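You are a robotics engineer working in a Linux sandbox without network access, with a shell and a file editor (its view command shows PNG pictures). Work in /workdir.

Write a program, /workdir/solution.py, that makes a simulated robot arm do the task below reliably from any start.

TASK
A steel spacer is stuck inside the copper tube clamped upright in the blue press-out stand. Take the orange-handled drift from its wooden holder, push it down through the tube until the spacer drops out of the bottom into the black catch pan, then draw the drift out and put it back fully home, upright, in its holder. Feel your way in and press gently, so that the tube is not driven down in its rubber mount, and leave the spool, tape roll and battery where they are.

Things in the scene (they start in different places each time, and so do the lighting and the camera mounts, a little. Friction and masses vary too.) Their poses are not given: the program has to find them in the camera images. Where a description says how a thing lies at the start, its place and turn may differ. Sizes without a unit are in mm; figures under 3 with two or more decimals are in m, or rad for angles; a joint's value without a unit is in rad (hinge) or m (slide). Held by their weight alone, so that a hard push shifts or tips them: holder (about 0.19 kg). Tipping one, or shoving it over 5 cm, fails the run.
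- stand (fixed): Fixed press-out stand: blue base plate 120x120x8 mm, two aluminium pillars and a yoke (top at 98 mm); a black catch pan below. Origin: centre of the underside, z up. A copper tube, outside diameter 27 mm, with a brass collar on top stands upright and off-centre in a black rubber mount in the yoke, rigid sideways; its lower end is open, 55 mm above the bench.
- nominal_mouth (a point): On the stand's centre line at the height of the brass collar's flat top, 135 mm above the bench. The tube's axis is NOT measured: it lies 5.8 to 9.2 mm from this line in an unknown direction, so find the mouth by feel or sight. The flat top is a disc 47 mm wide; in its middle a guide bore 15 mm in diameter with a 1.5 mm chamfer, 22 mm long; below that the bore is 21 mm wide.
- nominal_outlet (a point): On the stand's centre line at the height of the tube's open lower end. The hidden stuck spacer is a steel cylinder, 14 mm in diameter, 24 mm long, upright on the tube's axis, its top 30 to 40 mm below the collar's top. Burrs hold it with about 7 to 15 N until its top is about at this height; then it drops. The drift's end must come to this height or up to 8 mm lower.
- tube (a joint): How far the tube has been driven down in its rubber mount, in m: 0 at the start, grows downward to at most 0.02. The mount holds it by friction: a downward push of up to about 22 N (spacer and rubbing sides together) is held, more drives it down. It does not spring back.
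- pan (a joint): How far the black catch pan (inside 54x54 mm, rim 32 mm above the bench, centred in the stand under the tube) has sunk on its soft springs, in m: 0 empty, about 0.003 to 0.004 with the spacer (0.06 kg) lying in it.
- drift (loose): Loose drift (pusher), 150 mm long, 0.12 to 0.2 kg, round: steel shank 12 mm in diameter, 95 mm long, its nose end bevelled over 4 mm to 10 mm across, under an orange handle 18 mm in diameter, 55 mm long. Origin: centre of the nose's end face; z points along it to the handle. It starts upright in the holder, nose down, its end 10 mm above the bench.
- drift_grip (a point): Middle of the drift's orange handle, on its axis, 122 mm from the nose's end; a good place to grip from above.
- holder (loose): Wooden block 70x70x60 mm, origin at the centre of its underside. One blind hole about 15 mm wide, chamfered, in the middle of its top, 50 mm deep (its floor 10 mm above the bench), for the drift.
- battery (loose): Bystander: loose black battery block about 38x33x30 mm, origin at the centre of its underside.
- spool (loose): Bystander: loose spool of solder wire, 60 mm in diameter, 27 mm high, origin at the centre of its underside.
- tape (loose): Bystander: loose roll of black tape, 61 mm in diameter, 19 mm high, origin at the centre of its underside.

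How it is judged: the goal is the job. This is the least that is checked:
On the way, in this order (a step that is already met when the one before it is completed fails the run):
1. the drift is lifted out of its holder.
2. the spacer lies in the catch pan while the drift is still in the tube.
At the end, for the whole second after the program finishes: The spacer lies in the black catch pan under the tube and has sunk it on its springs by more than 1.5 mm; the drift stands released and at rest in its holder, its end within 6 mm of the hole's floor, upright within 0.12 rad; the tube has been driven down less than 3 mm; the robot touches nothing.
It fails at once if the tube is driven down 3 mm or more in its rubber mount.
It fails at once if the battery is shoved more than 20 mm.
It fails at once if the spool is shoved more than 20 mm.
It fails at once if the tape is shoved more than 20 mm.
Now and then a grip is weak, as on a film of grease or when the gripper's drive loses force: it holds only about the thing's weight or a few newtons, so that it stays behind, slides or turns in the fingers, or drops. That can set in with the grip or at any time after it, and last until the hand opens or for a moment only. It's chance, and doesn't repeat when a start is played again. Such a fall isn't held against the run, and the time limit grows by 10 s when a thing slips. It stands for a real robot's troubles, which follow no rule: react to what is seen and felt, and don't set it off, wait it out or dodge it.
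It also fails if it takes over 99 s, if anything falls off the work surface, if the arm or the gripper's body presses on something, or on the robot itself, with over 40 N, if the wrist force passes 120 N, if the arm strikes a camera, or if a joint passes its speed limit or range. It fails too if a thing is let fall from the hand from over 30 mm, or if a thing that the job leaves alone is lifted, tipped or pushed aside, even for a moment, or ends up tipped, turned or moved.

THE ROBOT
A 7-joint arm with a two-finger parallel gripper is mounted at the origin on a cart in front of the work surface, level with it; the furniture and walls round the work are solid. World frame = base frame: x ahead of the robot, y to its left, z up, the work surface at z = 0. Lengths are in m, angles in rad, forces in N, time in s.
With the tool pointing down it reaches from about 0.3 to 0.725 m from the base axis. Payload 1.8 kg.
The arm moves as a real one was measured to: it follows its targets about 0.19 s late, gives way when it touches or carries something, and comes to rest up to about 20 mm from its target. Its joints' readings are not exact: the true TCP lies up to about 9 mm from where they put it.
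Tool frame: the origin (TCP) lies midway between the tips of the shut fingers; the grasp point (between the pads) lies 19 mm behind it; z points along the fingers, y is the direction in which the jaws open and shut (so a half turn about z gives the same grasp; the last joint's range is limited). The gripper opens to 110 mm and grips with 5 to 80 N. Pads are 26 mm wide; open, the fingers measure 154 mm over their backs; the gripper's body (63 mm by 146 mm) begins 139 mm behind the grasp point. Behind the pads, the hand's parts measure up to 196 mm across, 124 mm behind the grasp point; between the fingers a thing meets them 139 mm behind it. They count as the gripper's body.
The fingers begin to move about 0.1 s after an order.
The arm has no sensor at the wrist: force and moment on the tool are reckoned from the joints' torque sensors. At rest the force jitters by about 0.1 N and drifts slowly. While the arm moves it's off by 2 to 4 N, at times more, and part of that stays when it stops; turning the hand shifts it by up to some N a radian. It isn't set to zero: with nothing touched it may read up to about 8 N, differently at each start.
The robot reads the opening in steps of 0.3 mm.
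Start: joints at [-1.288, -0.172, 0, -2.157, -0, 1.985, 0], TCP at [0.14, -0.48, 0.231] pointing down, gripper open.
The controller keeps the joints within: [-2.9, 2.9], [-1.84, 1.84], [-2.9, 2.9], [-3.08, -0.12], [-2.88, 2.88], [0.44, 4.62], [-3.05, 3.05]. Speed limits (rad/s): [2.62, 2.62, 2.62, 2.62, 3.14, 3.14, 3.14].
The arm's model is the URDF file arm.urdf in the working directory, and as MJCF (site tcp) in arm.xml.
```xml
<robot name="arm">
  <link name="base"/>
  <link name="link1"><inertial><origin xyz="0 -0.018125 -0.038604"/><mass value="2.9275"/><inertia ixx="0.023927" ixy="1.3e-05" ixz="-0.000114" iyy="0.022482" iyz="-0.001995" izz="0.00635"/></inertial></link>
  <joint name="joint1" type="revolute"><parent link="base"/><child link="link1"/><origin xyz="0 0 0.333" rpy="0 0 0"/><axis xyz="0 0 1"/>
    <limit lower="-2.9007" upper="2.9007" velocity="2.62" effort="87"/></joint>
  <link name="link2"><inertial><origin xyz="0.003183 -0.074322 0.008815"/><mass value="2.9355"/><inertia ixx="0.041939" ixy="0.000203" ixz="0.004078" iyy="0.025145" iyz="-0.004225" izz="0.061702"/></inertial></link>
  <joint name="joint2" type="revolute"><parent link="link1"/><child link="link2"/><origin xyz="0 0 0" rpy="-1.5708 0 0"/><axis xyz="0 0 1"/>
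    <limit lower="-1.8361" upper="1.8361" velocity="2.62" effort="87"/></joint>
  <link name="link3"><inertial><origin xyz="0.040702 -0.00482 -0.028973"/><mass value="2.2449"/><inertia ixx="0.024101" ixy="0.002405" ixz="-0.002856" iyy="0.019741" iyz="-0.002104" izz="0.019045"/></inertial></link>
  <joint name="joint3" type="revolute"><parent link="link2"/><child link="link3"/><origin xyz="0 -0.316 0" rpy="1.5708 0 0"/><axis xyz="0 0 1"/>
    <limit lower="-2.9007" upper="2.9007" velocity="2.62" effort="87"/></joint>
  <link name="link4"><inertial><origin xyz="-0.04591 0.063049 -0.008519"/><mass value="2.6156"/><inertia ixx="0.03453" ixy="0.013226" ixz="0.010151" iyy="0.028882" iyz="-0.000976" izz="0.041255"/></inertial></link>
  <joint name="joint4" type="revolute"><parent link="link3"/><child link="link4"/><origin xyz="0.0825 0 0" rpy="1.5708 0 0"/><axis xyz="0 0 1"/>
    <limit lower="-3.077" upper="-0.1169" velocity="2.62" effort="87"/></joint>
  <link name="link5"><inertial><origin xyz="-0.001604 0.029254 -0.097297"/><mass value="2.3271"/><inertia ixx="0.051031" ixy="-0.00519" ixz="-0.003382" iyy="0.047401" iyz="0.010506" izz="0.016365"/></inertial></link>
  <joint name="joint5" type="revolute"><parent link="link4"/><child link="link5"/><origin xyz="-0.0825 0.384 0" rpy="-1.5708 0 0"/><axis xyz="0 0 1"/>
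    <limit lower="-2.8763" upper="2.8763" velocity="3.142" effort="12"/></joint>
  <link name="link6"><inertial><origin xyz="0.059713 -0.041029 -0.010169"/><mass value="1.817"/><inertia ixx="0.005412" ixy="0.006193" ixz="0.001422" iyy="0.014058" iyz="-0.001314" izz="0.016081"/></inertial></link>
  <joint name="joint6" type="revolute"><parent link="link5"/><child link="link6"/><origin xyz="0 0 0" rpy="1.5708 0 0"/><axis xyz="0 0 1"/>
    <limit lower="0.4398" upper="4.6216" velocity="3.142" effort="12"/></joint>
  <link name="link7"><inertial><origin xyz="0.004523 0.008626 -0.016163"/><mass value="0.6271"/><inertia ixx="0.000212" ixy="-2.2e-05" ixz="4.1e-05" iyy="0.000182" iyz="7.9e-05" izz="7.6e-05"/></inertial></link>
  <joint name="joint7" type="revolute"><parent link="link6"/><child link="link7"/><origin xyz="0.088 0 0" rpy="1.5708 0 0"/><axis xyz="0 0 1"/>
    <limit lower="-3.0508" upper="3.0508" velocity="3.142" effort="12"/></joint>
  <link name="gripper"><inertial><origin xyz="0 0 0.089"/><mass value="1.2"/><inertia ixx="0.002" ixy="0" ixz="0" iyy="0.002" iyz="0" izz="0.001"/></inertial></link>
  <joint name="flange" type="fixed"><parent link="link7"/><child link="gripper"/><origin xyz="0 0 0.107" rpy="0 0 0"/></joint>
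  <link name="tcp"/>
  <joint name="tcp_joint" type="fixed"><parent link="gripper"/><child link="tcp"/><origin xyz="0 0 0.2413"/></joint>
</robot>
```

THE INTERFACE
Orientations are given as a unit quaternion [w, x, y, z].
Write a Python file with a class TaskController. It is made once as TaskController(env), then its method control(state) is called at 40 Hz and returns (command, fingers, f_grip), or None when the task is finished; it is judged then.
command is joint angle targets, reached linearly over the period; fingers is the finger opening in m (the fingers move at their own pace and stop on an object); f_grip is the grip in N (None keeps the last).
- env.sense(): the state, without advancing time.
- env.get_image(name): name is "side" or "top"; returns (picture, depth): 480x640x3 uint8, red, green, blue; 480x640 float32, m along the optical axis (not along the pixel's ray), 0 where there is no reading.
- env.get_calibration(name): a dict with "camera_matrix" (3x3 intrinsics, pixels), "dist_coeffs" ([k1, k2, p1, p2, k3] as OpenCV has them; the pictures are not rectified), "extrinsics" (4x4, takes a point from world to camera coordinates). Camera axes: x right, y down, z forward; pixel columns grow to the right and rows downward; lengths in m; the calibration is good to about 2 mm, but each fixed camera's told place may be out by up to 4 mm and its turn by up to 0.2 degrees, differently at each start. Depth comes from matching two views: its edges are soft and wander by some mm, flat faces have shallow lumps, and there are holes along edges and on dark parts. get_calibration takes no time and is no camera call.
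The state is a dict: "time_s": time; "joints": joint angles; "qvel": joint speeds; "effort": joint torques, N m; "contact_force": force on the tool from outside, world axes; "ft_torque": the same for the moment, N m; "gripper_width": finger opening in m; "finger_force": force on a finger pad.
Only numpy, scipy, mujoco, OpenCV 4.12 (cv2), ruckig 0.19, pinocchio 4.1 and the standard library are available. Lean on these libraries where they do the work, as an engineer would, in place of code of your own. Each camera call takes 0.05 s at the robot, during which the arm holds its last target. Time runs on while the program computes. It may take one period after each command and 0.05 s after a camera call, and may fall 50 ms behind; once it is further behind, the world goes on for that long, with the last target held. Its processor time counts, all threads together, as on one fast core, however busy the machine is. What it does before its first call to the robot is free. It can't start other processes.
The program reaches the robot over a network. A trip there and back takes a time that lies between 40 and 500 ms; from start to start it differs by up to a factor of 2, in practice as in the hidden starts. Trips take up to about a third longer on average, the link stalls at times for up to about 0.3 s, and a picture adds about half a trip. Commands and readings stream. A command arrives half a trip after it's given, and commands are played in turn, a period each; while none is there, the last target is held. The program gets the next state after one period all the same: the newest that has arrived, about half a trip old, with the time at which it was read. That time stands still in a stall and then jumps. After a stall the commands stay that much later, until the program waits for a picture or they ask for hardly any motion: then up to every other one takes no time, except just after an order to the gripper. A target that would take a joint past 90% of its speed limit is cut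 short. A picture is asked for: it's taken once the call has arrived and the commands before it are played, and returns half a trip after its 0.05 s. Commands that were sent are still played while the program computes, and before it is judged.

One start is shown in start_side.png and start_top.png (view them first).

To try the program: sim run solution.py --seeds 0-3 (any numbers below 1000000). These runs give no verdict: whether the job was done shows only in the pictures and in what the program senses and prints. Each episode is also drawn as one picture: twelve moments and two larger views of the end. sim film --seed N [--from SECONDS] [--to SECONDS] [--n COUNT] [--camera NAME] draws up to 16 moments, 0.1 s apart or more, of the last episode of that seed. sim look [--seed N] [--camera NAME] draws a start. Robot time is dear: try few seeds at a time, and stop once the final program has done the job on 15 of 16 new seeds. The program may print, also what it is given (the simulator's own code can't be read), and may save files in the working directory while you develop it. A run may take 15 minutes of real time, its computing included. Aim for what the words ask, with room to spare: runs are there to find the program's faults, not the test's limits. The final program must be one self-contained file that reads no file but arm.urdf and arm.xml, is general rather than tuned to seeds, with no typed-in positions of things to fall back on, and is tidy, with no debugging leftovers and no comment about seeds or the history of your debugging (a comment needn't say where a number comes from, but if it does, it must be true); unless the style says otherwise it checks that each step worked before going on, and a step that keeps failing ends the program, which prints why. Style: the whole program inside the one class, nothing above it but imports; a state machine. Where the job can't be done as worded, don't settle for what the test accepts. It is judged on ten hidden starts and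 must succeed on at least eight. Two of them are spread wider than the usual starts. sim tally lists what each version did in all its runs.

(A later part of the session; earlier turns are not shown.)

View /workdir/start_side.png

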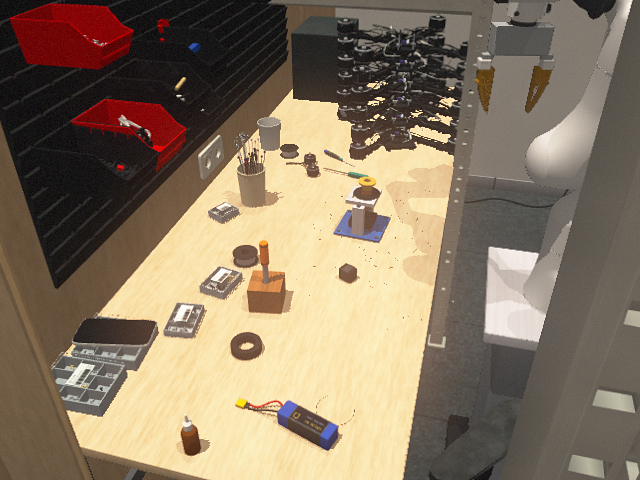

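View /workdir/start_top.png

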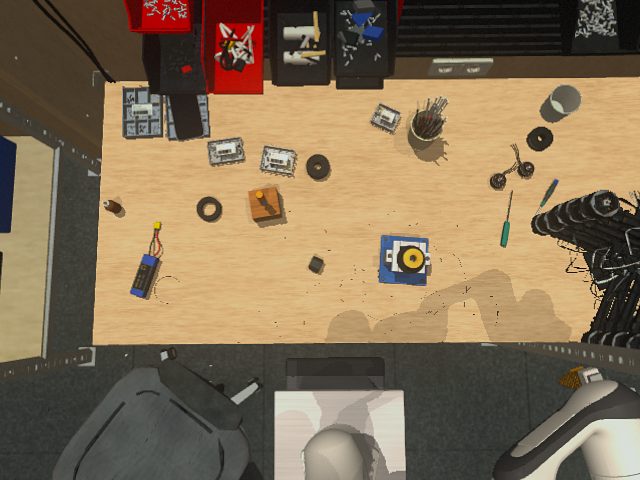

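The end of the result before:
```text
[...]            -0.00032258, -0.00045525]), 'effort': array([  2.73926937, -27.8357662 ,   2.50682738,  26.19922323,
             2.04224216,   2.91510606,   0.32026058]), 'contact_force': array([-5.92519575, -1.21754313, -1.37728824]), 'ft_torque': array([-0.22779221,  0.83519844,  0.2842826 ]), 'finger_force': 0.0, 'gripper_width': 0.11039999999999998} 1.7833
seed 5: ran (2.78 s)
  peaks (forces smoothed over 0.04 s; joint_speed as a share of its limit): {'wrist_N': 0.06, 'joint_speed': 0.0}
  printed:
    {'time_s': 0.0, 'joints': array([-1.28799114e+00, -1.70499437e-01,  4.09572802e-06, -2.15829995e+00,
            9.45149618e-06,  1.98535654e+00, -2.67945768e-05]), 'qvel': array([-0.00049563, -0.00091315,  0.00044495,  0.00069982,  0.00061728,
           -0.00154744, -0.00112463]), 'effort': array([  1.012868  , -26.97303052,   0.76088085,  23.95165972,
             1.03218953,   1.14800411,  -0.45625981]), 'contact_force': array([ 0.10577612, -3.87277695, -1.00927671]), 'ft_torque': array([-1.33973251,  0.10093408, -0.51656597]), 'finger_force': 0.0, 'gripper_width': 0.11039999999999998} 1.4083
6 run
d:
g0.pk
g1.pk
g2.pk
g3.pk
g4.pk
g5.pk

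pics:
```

```bash
cd /workdir; cat > v.py <<'E'
import pickle,numpy as np,cv2
np.set_printoptions(precision=4,suppress=True)
def cloud(dep,c):
    K=np.array(c['camera_matrix']);D=np.array(c['dist_coeffs']);E=np.array(c['extrinsics'])
    u,v=np.meshgrid(np.arange(640.),np.arange(480.))
    n=cv2.undistortPoints(np.stack([u,v],-1).reshape(-1,1,2),K,D).reshape(480,640,2)
    P=np.dstack([n,np.ones((480,640))])*dep[...,None]
    return (P-E[:3,3])@E[:3,:3]
if __name__=='__main__':
    G=[pickle.load(open(f'd/g{k}.pk','rb')) for k in range(6)]
    for g in G[:2]:
        for n in('top','side'):
            c=g[n+'_c'];print(n,c,np.linalg.inv(c['extrinsics'])[:3,3])
    cv2.imwrite('a.png',np.vstack([np.hstack([G[3*i+j]['top'][0][0][...,::-1] for j in range(3)]) for i in range(2)]))
    cv2.imwrite('b.png',np.vstack([np.hstack([G[3*i+j]['side'][0][0][...,::-1] for j in range(3)]) for i in range(2)]))
    r=[]
    for n in('top','side'):
        P=cloud(G[0][n][0][1],G[0][n+'_c']);im=cv2.applyColorMap(np.clip((P[...,2]+.02)/.5*255,0,255).astype('u1'),cv2.COLORMAP_TURBO);im[G[0][n][0][1]==0]=0;r.append(im)
    cv2.imwrite('c.png',np.hstack(r))
E
python v.py
```

View /workdir/a.png

View /workdir/b.png

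View /workdir/c.png

```text
top {'camera_matrix': array([[558.5971,   0.    , 323.1539],
       [  0.    , 558.5971, 231.372 ],
       [  0.    ,   0.    ,   1.    ]]), 'dist_coeffs': array([0.0175, 0.    , 0.    , 0.    , 0.    ]), 'extrinsics': array([[-0.0289, -0.9996, -0.0064,  0.0643],
       [-0.9899,  0.0295, -0.1384,  0.5359],
       [ 0.1385,  0.0023, -0.9904,  1.3668],
       [ 0.    ,  0.    ,  0.    ,  1.    ]])} [0.3431 0.0453 1.4282]
side {'camera_matrix': array([[584.7932,   0.    , 314.4228],
       [  0.    , 584.7932, 234.312 ],
       [  0.    ,   0.    ,   1.    ]]), 'dist_coeffs': array([-0.0237,  0.    ,  0.    ,  0.    ,  0.    ]), 'extrinsics': array([[-0.9613, -0.2748, -0.0209,  0.5457],
       [-0.1335,  0.5308, -0.8369,  0.1368],
       [ 0.2411, -0.8017, -0.5469,  1.2914],
       [ 0.    ,  0.    ,  0.    ,  1.    ]])} [0.2315 1.1127 0.8322]
top {'camera_matrix': array([[558.5971,   0.    , 323.1539],
       [  0.    , 558.5971, 231.372 ],
       [  0.    ,   0.    ,   1.    ]]), 'dist_coeffs': array([0.0175, 0.    , 0.    , 0.    , 0.    ]), 'extrinsics': array([[-0.0125, -0.9999, -0.0054,  0.0569],
       [-0.9919,  0.0131, -0.1262,  0.5347],
       [ 0.1263,  0.0038, -0.992 ,  1.3667],
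       [ 0.    ,  0.    ,  0.    ,  1.    ]])} [0.3586 0.0448 1.4235]
side {'camera_matrix': array([[584.7932,   0.    , 314.4228],
       [  0.    , 584.7932, 234.312 ],
       [  0.    ,   0.    ,   1.    ]]), 'dist_coeffs': array([-0.0237,  0.    ,  0.    ,  0.    ,  0.    ]), 'extrinsics': array([[-0.9497, -0.3124,  0.0237,  0.5255],
       [-0.1912,  0.5181, -0.8337,  0.156 ],
       [ 0.2482, -0.7963, -0.5517,  1.2885],
       [ 0.    ,  0.    ,  0.    ,  1.    ]])} [0.2091 1.1093 0.8285]
```

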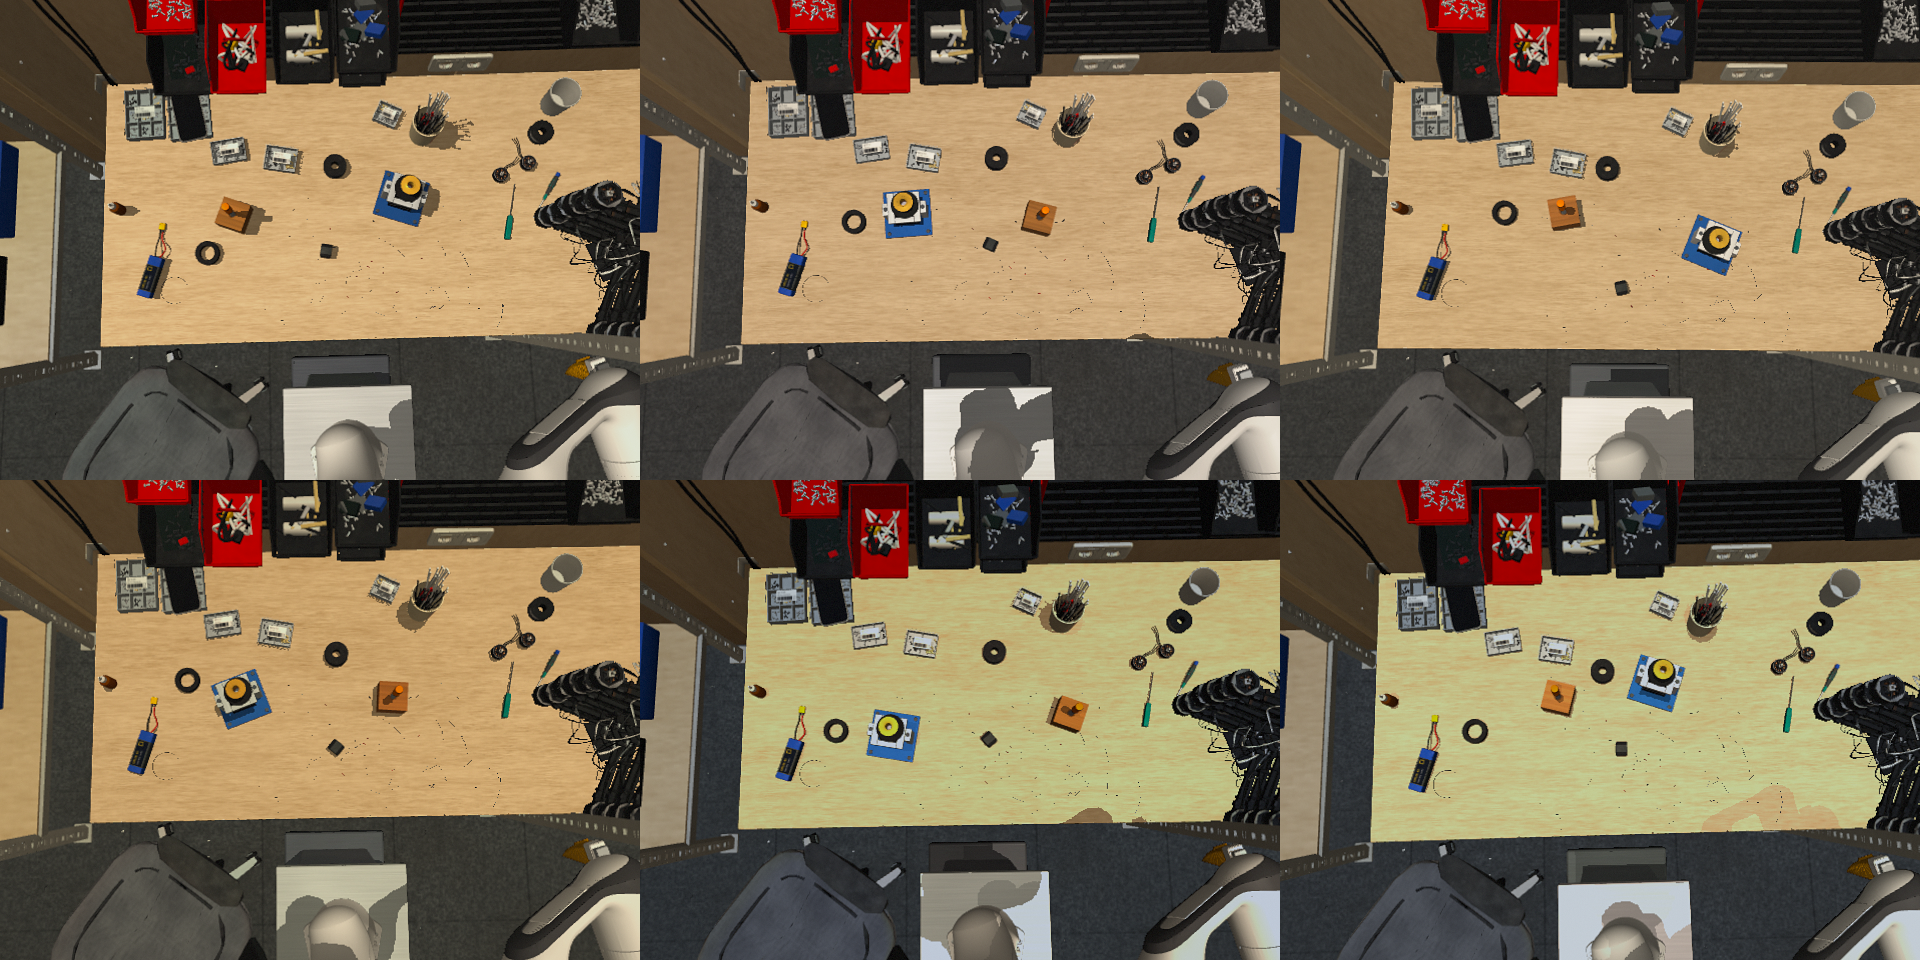

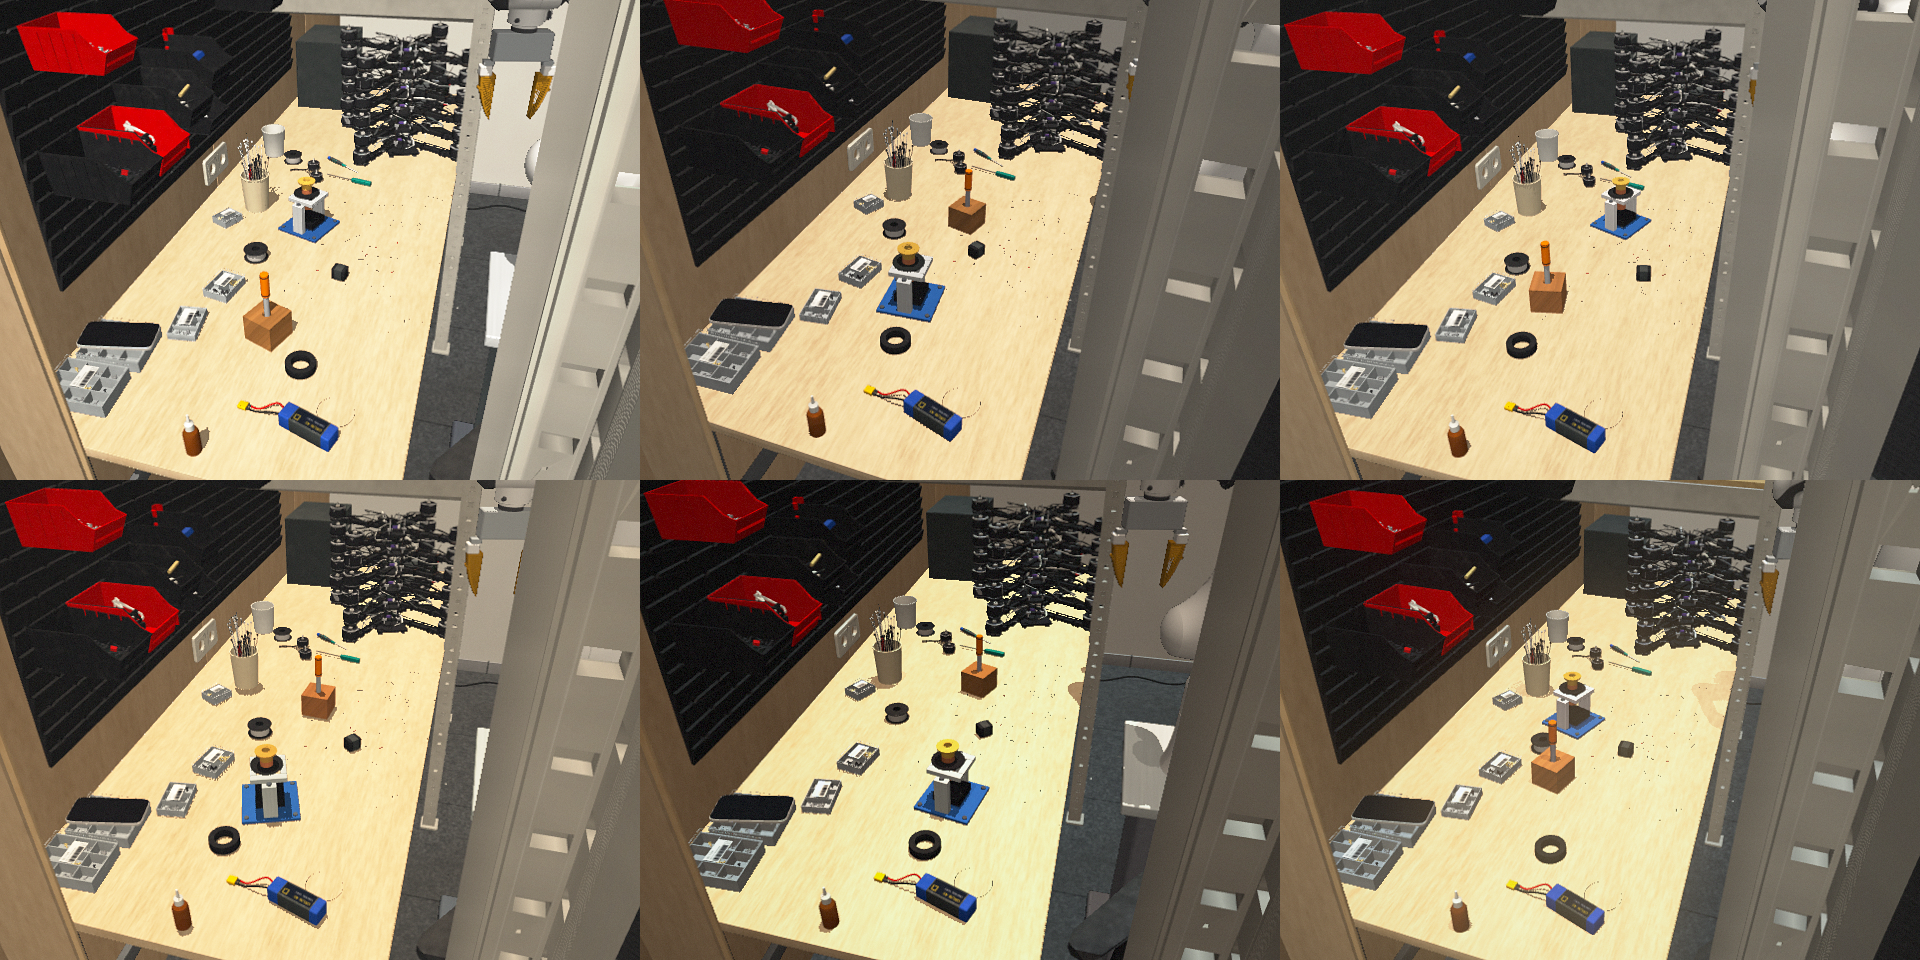

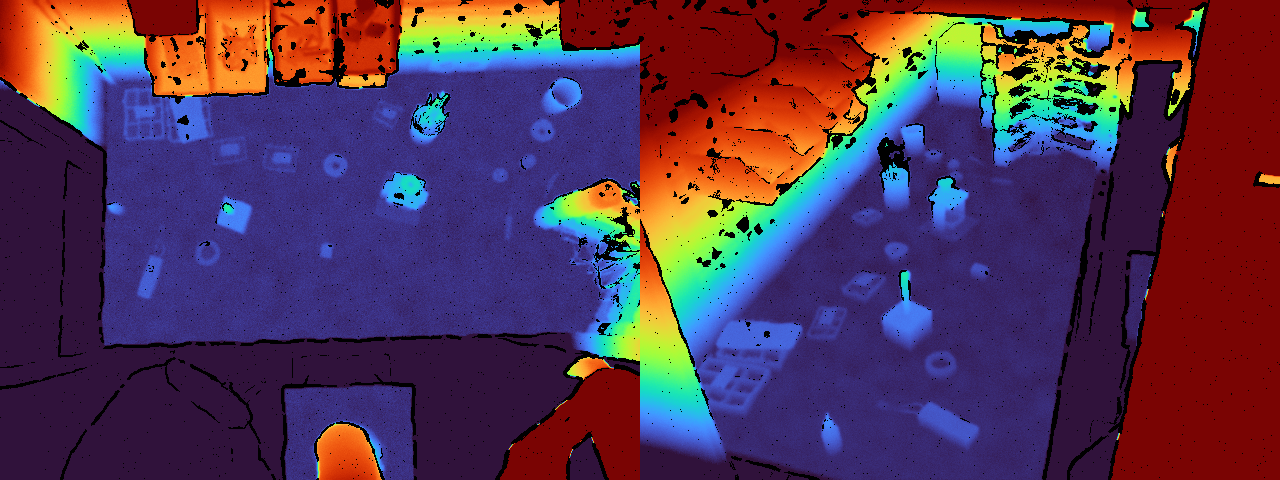

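```bash
cd /workdir; cat > v2.py <<'E'
from v import *
G=[pickle.load(open(f'd/g{k}.pk','rb')) for k in range(6)]
T=[((410,190),(232,212)),((263,207),(402,215)),((438,240),(283,208)),((238,212),(395,213)),((250,250),(433,232)),((381,192),(278,213))]
S=[((308,200),(266,305)),((268,265),(328,198)),((340,200),(267,272)),((266,290),(318,205)),((308,285),(339,182)),((292,212),(273,272))]
rows=[]
for n,L in(('top',T),('side',S)):
  for j in(0,1):
    rows.append(np.hstack([cv2.resize(g[n][0][0][l[j][1]-40:l[j][1]+40,l[j][0]-32:l[j][0]+32,::-1],None,fx=5,fy=5,interpolation=cv2.INTER_NEAREST) for g,l in zip(G,L)]))
cv2.imwrite('a.png',np.vstack(rows))
P=np.vstack([cloud(g[n][0][1],g[n+'_c'])[g[n][0][1]>0] for g in G for n in('top','side')])
out=[]
for lo,hi in((.03,.2),(.2,.45),(.45,.7),(.7,1.3)):
    im=np.full((900,600,3),255,'u1')
    for x in np.arange(-.2,1.1,.1): cv2.line(im,(int((x+.2)*450),0),(int((x+.2)*450),900),(220,220,220)); cv2.putText(im,f'{x:.1f}',(int((x+.2)*450),12),0,.4,(0,0,0))
    for y in np.arange(-1,1.1,.1): cv2.line(im,(0,int((1-y)*450)),(600,int((1-y)*450)),(220,220,220)); cv2.putText(im,f'{y:.1f}',(0,int((1-y)*450)),0,.4,(0,0,0))
    p=P[(P[:,2]>lo)&(P[:,2]<hi)];u=((p[:,0]+.2)*450).astype(int);v=((1-p[:,1])*450).astype(int);m=(u>=0)&(u<600)&(v>=0)&(v<900)
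    im[v[m],u[m]]=cv2.applyColorMap(((p[m,2]-lo)/(hi-lo)*255).astype('u1')[:,None],cv2.COLORMAP_TURBO)[:,0];out.append(im)
cv2.imwrite('b.png',np.hstack(out))
g=G[0]
print(np.std(g['top'][0][0].astype(float)-g['top'][1][0])/1.41, np.median(abs(g['top'][0][1]-g['top'][1][1])))
E
python v2.py
```

View /workdir/a.png

View /workdir/b.png

```text
1.1844201941673609 0.0035102367
```

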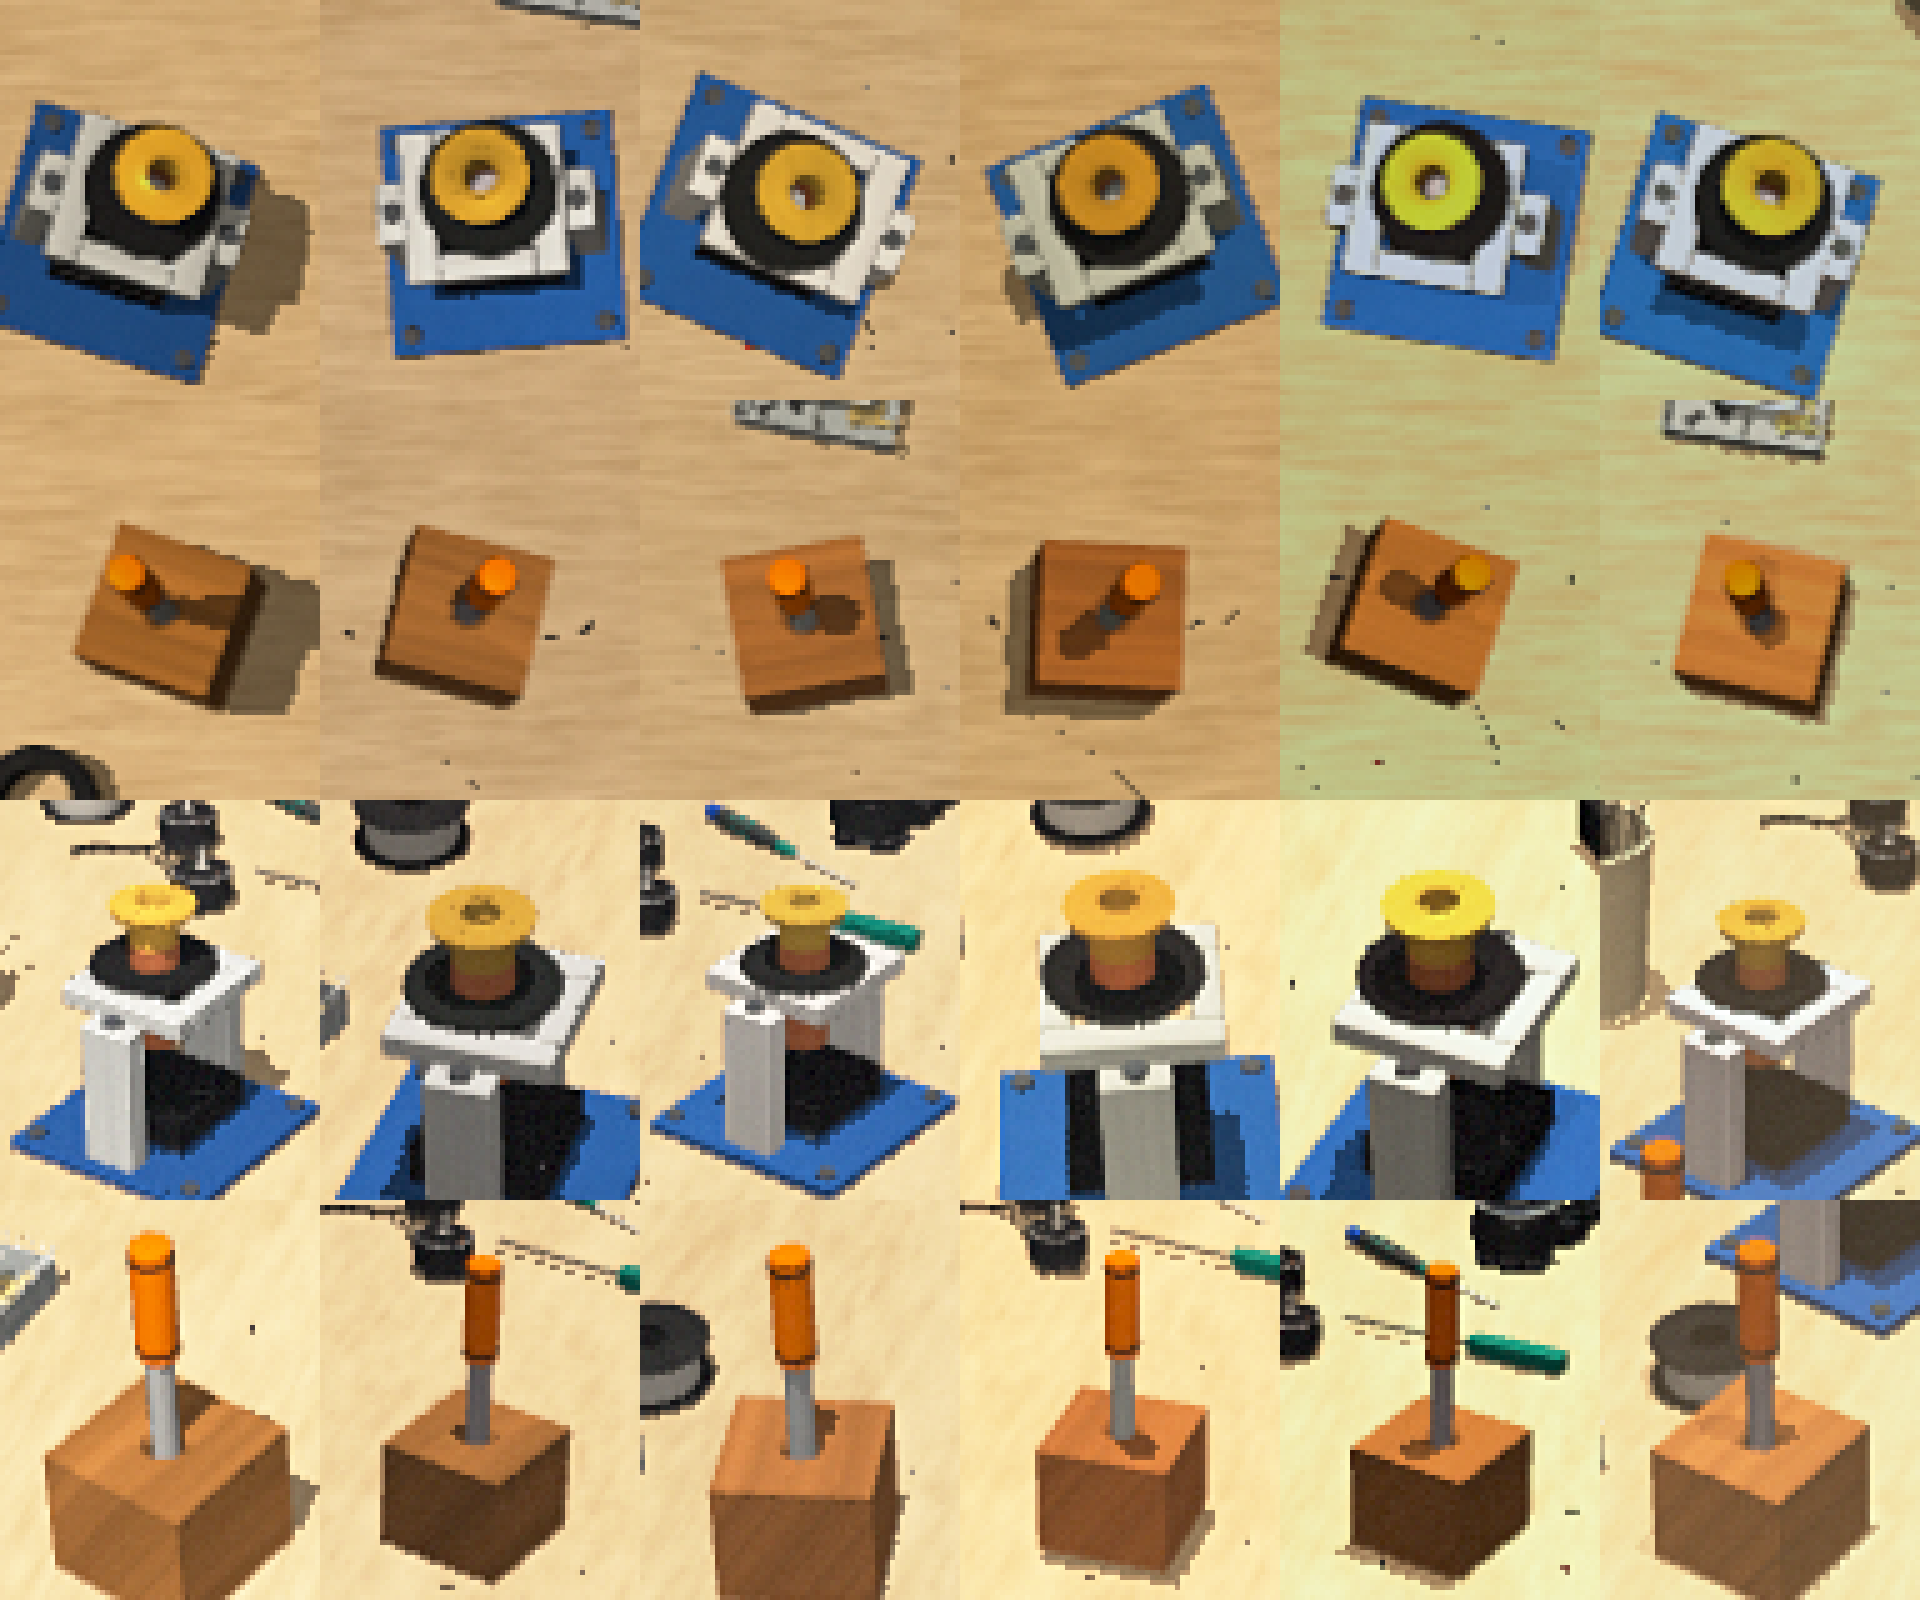

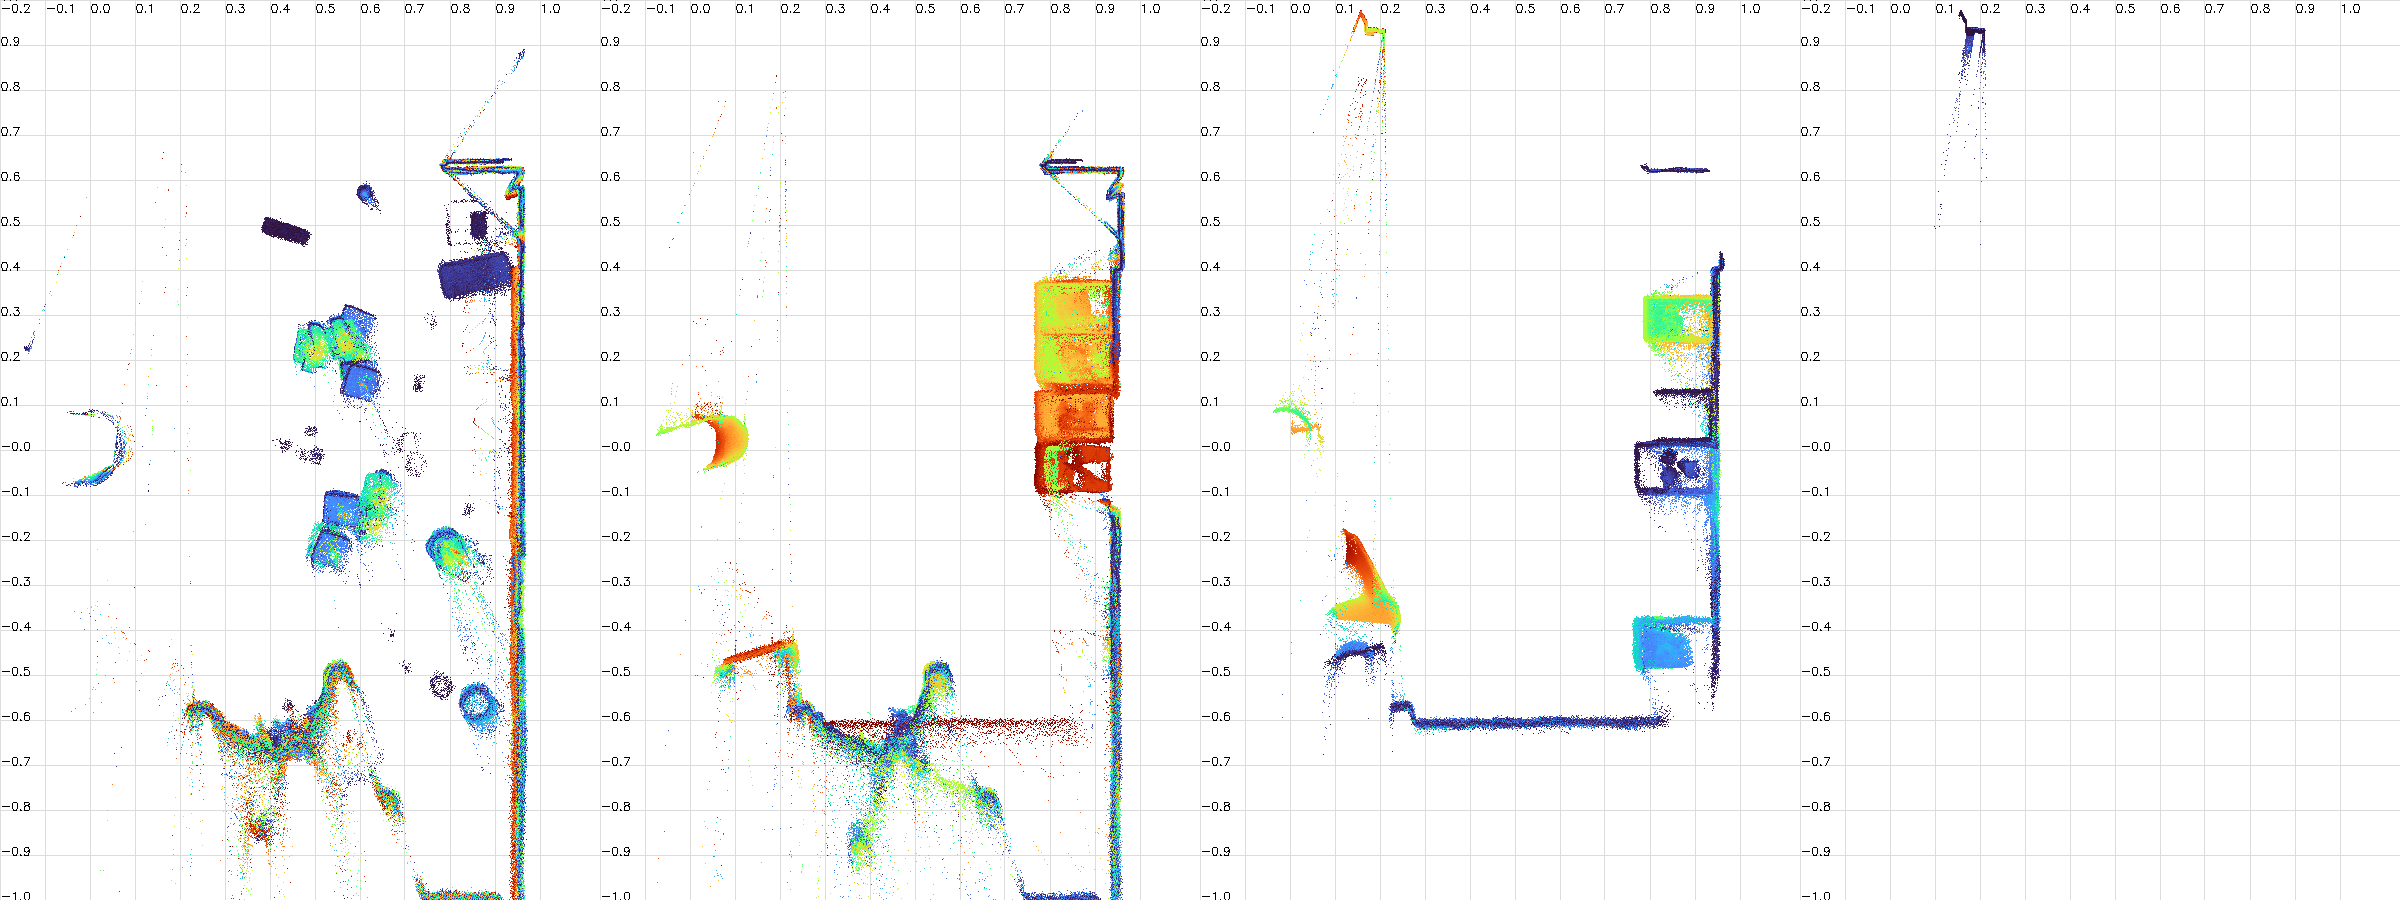

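```bash
cd /workdir; cat > v3.py <<'E'
from v import *
from scipy import ndimage as ni
G=[pickle.load(open(f'd/g{k}.pk','rb')) for k in range(6)]
for g in G:
  for n in('top','side'):
    im,dep=g[n][0];P=cloud(dep,g[n+'_c']);hsv=cv2.cvtColor(im,cv2.COLOR_RGB2HSV)
    ws=(dep>0)&(P[...,0]>.3)&(P[...,0]<.74)&(abs(P[...,1])<.44)
    b=ws&(abs(P[...,2])<.015);A=np.c_[P[b][:,0]-.55,P[b][:,1],np.ones(b.sum())];pl=np.linalg.lstsq(A,P[b][:,2],rcond=None)[0]
    print(n,'bench',np.median(im[b],0),pl)
    m=ws&(P[...,2]>.085)&(P[...,2]<.19)&(hsv[...,1]>140)&(hsv[...,0]<40)&(hsv[...,2]>90)
    L,k=ni.label(m)
    for i in range(1,k+1):
        s=L==i
        if s.sum()>8: print('   ',s.sum(),np.median(P[s],0),np.median(hsv[s],0),np.median(im[s],0))
E
python v3.py
for s in 10 11 12 13 14 15 16 17 18 19 20 21; do sim look --seed $s --camera top; done; ls pics
```

```text
top bench [214. 175. 122.] [0.0037 0.0016 0.0012]
    287 [ 0.6303 -0.1613  0.1338] [ 20. 209. 220.] [220. 157.  38.]
    33 [0.5843 0.2729 0.1564] [ 15. 255. 228.] [228. 118.   0.]
side bench [249. 230. 179.] [ 0.0095  0.0029 -0.0052]
    175 [ 0.6311 -0.1507  0.1171] [ 19. 173. 197.] [197. 143.  67.]
    180 [0.5857 0.2801 0.1294] [ 15. 255. 243.] [243. 122.   0.]
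top bench [204. 169. 123.] [ 0.0013 -0.0023  0.0016]
    278 [0.5963 0.1921 0.1313] [ 20. 201. 202.] [202. 148.  43.]
    67 [ 0.5645 -0.1386  0.1431] [ 14. 255. 214.] [214. 104.   0.]
side bench [244. 221. 169.] [ 0.0033 -0.0038  0.0049]
    10 [ 0.5626 -0.1387  0.1572] [ 13.  249.5 166.5] [166.5  74.    2.5]
    78 [ 0.5648 -0.1334  0.1302] [ 13.  250.5 144. ] [144.   64.    2.5]
    314 [0.5906 0.2016 0.1346] [ 19.  178.  192.5] [192.5 143.5  56. ]
top bench [205. 170. 121.] [ 0.0023 -0.0004 -0.0015]
    65 [0.6007 0.1576 0.1403] [ 14. 255. 233.] [233. 113.   0.]
    306 [ 0.5273 -0.2061  0.1289] [ 20. 200. 207.] [207. 155.  44.]
side bench [242. 219. 167.] [ 0.0037  0.0017 -0.0059]
    185 [ 0.5206 -0.1942  0.1202] [ 20. 172. 157.] [157. 120.  50.]
    161 [0.5939 0.1664 0.125 ] [ 14. 253. 187.] [187.  89.   1.]
top bench [203. 164. 109.] [ 0.001   0.0032 -0.0011]
    291 [0.5681 0.2427 0.1333] [ 19. 211. 195.] [195. 133.  32.]
    54 [ 0.5563 -0.1303  0.1508] [ 15. 255. 226.] [226. 113.   0.]
side bench [251. 229. 170.] [ 0.0055 -0.0001  0.002 ]
    94 [ 0.5544 -0.1326  0.1304] [ 13.  254.5 186. ] [186.   86.    0.5]
    334 [0.5674 0.2431 0.1301] [ 18. 181. 219.] [219. 152.  58.]
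top bench [192. 185. 127.] [ 0.0002  0.0002 -0.0039]
    45 [ 0.5384 -0.2231  0.1478] [ 19. 255. 195.] [195. 123.   0.]
    279 [0.5014 0.224  0.127 ] [ 31. 193. 195.] [193. 192.  46.]
side bench [242. 237. 179.] [0.0011 0.002  0.0006]
    61 [ 0.536  -0.2155  0.1286] [ 12. 255. 120.] [120.  50.   0.]
    321 [0.4995 0.2304 0.1324] [ 25. 180. 243.] [243. 216.  68.]
top bench [196. 191. 135.] [-0.      0.0007 -0.0039]
    270 [ 0.6428 -0.1037  0.1252] [ 25. 201. 198.] [198. 168.  40.]
    56 [0.6018 0.1484 0.1479] [ 19.  255.  199.5] [199.5 123.5   0. ]
side bench [244. 232. 178.] [ 0.0057  0.002  -0.0035]
    176 [ 0.6457 -0.0973  0.1225] [ 19. 164. 149.] [149.  114.5  58. ]
    156 [0.6022 0.1499 0.1288] [ 12. 190. 157.] [157.  86.  39.]
picture: /workdir/pics/look_1.png
picture: /workdir/pics/look_2.png
picture: /workdir/pics/look_3.png
picture: /workdir/pics/look_4.png
picture: /workdir/pics/look_5.png
picture: /workdir/pics/look_6.png
picture: /workdir/pics/look_7.png
picture: /workdir/pics/look_8.png
picture: /workdir/pics/look_9.png
picture: /workdir/pics/look_10.png
picture: /workdir/pics/look_11.png
picture: /workdir/pics/look_12.png
look_1.png
look_10.png
look_11.png
look_12.png
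look_2.png
look_3.png
look_4.png
look_5.png
look_6.png
look_7.png
look_8.png
look_9.png
```

```bash
cd /workdir; python -c "
import cv2,numpy as np
I=[cv2.imread(f'pics/look_{i}.png') for i in range(1,13)];print(I[0].shape)
I=[i[60:360,80:560] for i in I]
cv2.imwrite('a.png',np.vstack([np.hstack(I[4*r:4*r+4]) for r in range(3)]))"
```

View /workdir/a.png

```text
(480, 640, 3)
```

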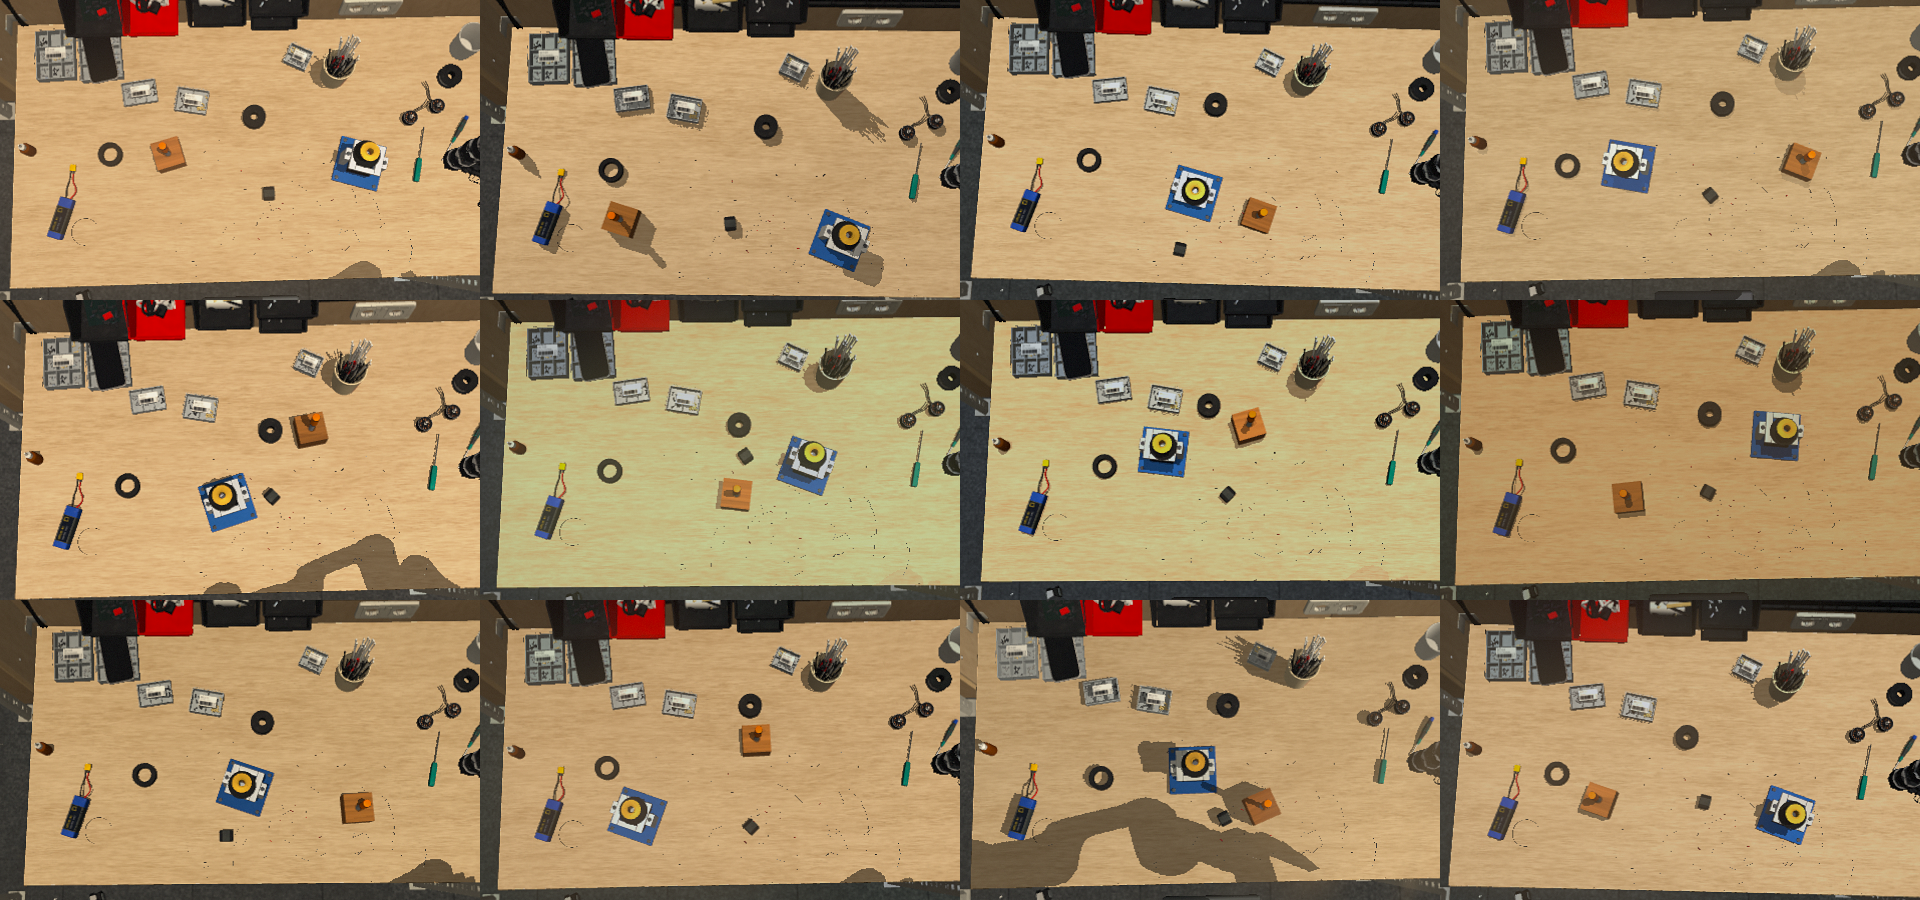

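```bash
cd /workdir; cat > e1.py <<'E'
import numpy as np, pickle, os, cv2, mujoco
from scipy import ndimage as ni
from scipy.spatial.transform import Rotation as Ro
def cloud(dep,c):
    K=np.array(c['camera_matrix']);D=np.array(c['dist_coeffs']);E=np.array(c['extrinsics'])
    u,v=np.meshgrid(np.arange(640.),np.arange(480.))
    n=cv2.undistortPoints(np.stack([u,v],-1).reshape(-1,1,2),K,D).reshape(480,640,2)
    P=np.dstack([n,np.ones((480,640))])*dep[...,None]
    return (P-E[:3,3])@E[:3,:3]
class TaskController:
    def __init__(s, env):
        s.env=env; s.m=mujoco.MjModel.from_xml_path('arm.xml'); s.d=mujoco.MjData(s.m)
        s.out={'log':[],'pics':[]}
        for n in ('top','side'):
            s.out[n]=[env.get_image(n)]; s.out[n+'_c']=env.get_calibration(n)
        s.g=s.run(); s.w=.06; s.tag=''
    def fk(s,q):
        s.d.qpos[:]=q; mujoco.mj_kinematics(s.m,s.d); mujoco.mj_comPos(s.m,s.d)
        J=np.zeros((6,7)); mujoco.mj_jacSite(s.m,s.d,J[:3],J[3:],0)
        return s.d.site_xpos[0].copy(), s.d.site_xmat[0].reshape(3,3).copy(), J
    def ik(s,p,R,q):
        q=q.copy()
        for i in range(20):
            a,B,J=s.fk(q); e=np.r_[p-a,Ro.from_matrix(R@B.T).as_rotvec()]
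            if abs(e).max()<1e-6: break
            k=[0,1,3,4,5,6]; q[k]+=np.linalg.solve(J[:,k],e)
        return q
    def mj(s,q1,T):
        q0=s.q.copy(); n=int(T*40)
        for i in range(1,n+1):
            t=i/n; s.q=q0+(q1-q0)*t**3*(10-15*t+6*t*t); yield
    def lin(s,dp,T,smooth=True):
        p0,R,_=s.fk(s.q); n=int(T*40)
        for i in range(1,n+1):
            t=i/n; s.q=s.ik(p0+np.array(dp)*(t**3*(10-15*t+6*t*t) if smooth else t),R,s.q); yield
    def wait(s,T):
        for i in range(int(T*40)): yield
    def snap(s):
        s.out['pics'].append((s.tag,s.env.get_image('side'),s.env.get_image('top'),s.env.sense()))
    def run(s):
        im,dep=s.out['top'][0];P=cloud(dep,s.out['top_c']);hsv=cv2.cvtColor(im,cv2.COLOR_RGB2HSV)
        ws=(dep>0)&(P[...,0]>.3)&(P[...,0]<.72)&(abs(P[...,1])<.4)
        L,k=ni.label(ws&(P[...,2]>.085)&(P[...,2]<.19)&(hsv[...,1]>140)&(hsv[...,0]<40)&(hsv[...,2]>90))
        o=np.argsort(-np.bincount(L.ravel())); C=np.median(P[L==o[1]],0); H=np.median(P[L==o[2]],0); print(C,H)
        s.q=s.st['joints'].copy(); print(s.fk(s.q)[1])
        def Rz(p):
            v=p[:2]-np.array([.22,1.11]); v/=np.linalg.norm(v); y=np.array([-v[1],v[0],0]); 
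            if y@s.fk(s.q)[1][:,1]<0: y=-y
            z=np.array([0,0,-1.]); return np.c_[np.cross(y,z),y,z]
        R=Rz(H); qs=s.q.copy(); qs[0]=0; qs[6]=1.3
        yield from s.mj(s.ik(np.array([.42,-.15,.28]),R,qs),2.0)
        yield from s.mj(s.ik(np.array([H[0],H[1],.21]),R,s.q),1.5)
        s.tag='hover';yield from s.wait(1.5); s.snap()
        s.w=0;yield from s.wait(1.2); s.tag='closed'; s.snap()
        for ax in range(3):
            e=np.eye(3)[ax]; s.tag=f'ramp{ax}'
            yield from s.lin(e*.02,2,False); yield from s.wait(.7)
            yield from s.lin(-e*.02,2,False); yield from s.wait(.7)
        s.tag='move'
        yield from s.mj(s.ik(np.array([C[0],C[1],.19]),R,s.q),2.)
        yield from s.wait(1.); s.snap()
        s.tag='side'
        yield from s.lin([0,.016,0],.5); yield from s.wait(.7)
        s.tag='touch'; f0=s.st['contact_force'][2]
        for i in range(300):
            yield from s.lin([0,0,-.0003],.025)
            if s.st['contact_force'][2]-f0>13: break
        yield from s.wait(1.); s.snap()
        yield from s.lin([0,0,.04],3,False)
        yield from s.wait(1.)
        k=len([f for f in os.listdir('/workdir/d') if f.startswith('e')])
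        pickle.dump(s.out,open(f'/workdir/d/e{k}.pk','wb'))
    def control(s,st):
        s.st=st
        try: next(s.g)
        except StopIteration: return None
        s.out['log'].append(dict(st,q=s.q.copy(),tag=s.tag,p=s.fk(st['joints'])[0],pc=s.fk(s.q)[0]))
        return s.q,s.w,40
E
sim run e1.py --seeds 0-1
cat > p1.py <<'E'
import pickle,sys,numpy as np
try:
    import matplotlib; print('mpl')
except Exception as e: print(e)
E
python p1.py
```

```text
seed 0: ran (41.51 s, 0.06 s of it while the program computed)
  peaks (forces smoothed over 0.04 s; joint_speed as a share of its limit): {'wrist_N': 14.71, 'joint_speed': 0.34}
  printed:
    [ 0.52727837 -0.20612505  0.12885831] [0.6007151  0.15759255 0.14028015]
    [[ 2.79041279e-01 -9.60278872e-01 -6.72210794e-04]
     [-9.60275995e-01 -2.79042089e-01  2.35097134e-03]
     [-2.44516321e-03 -1.05101622e-05 -9.99997011e-01]]
seed 1: ran (42.43 s, 0.07 s of it while the program computed)
  peaks (forces smoothed over 0.04 s; joint_speed as a share of its limit): {'wrist_N': 12.71, 'joint_speed': 0.34}
  printed:
    [0.56806232 0.24273376 0.13325253] [ 0.55633544 -0.13033563  0.15078577]
    [[ 2.79046163e-01 -9.60277469e-01 -6.49117716e-04]
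     [-9.60274679e-01 -2.79046917e-01  2.31485391e-03]
     [-2.40403635e-03 -2.26197960e-05 -9.99997110e-01]]
seed 0 drawn, picture: /workdir/pics/film_8_0.png
seed 1 drawn, picture: /workdir/pics/film_8_1.png
2 run
No module named 'matplotlib'
```

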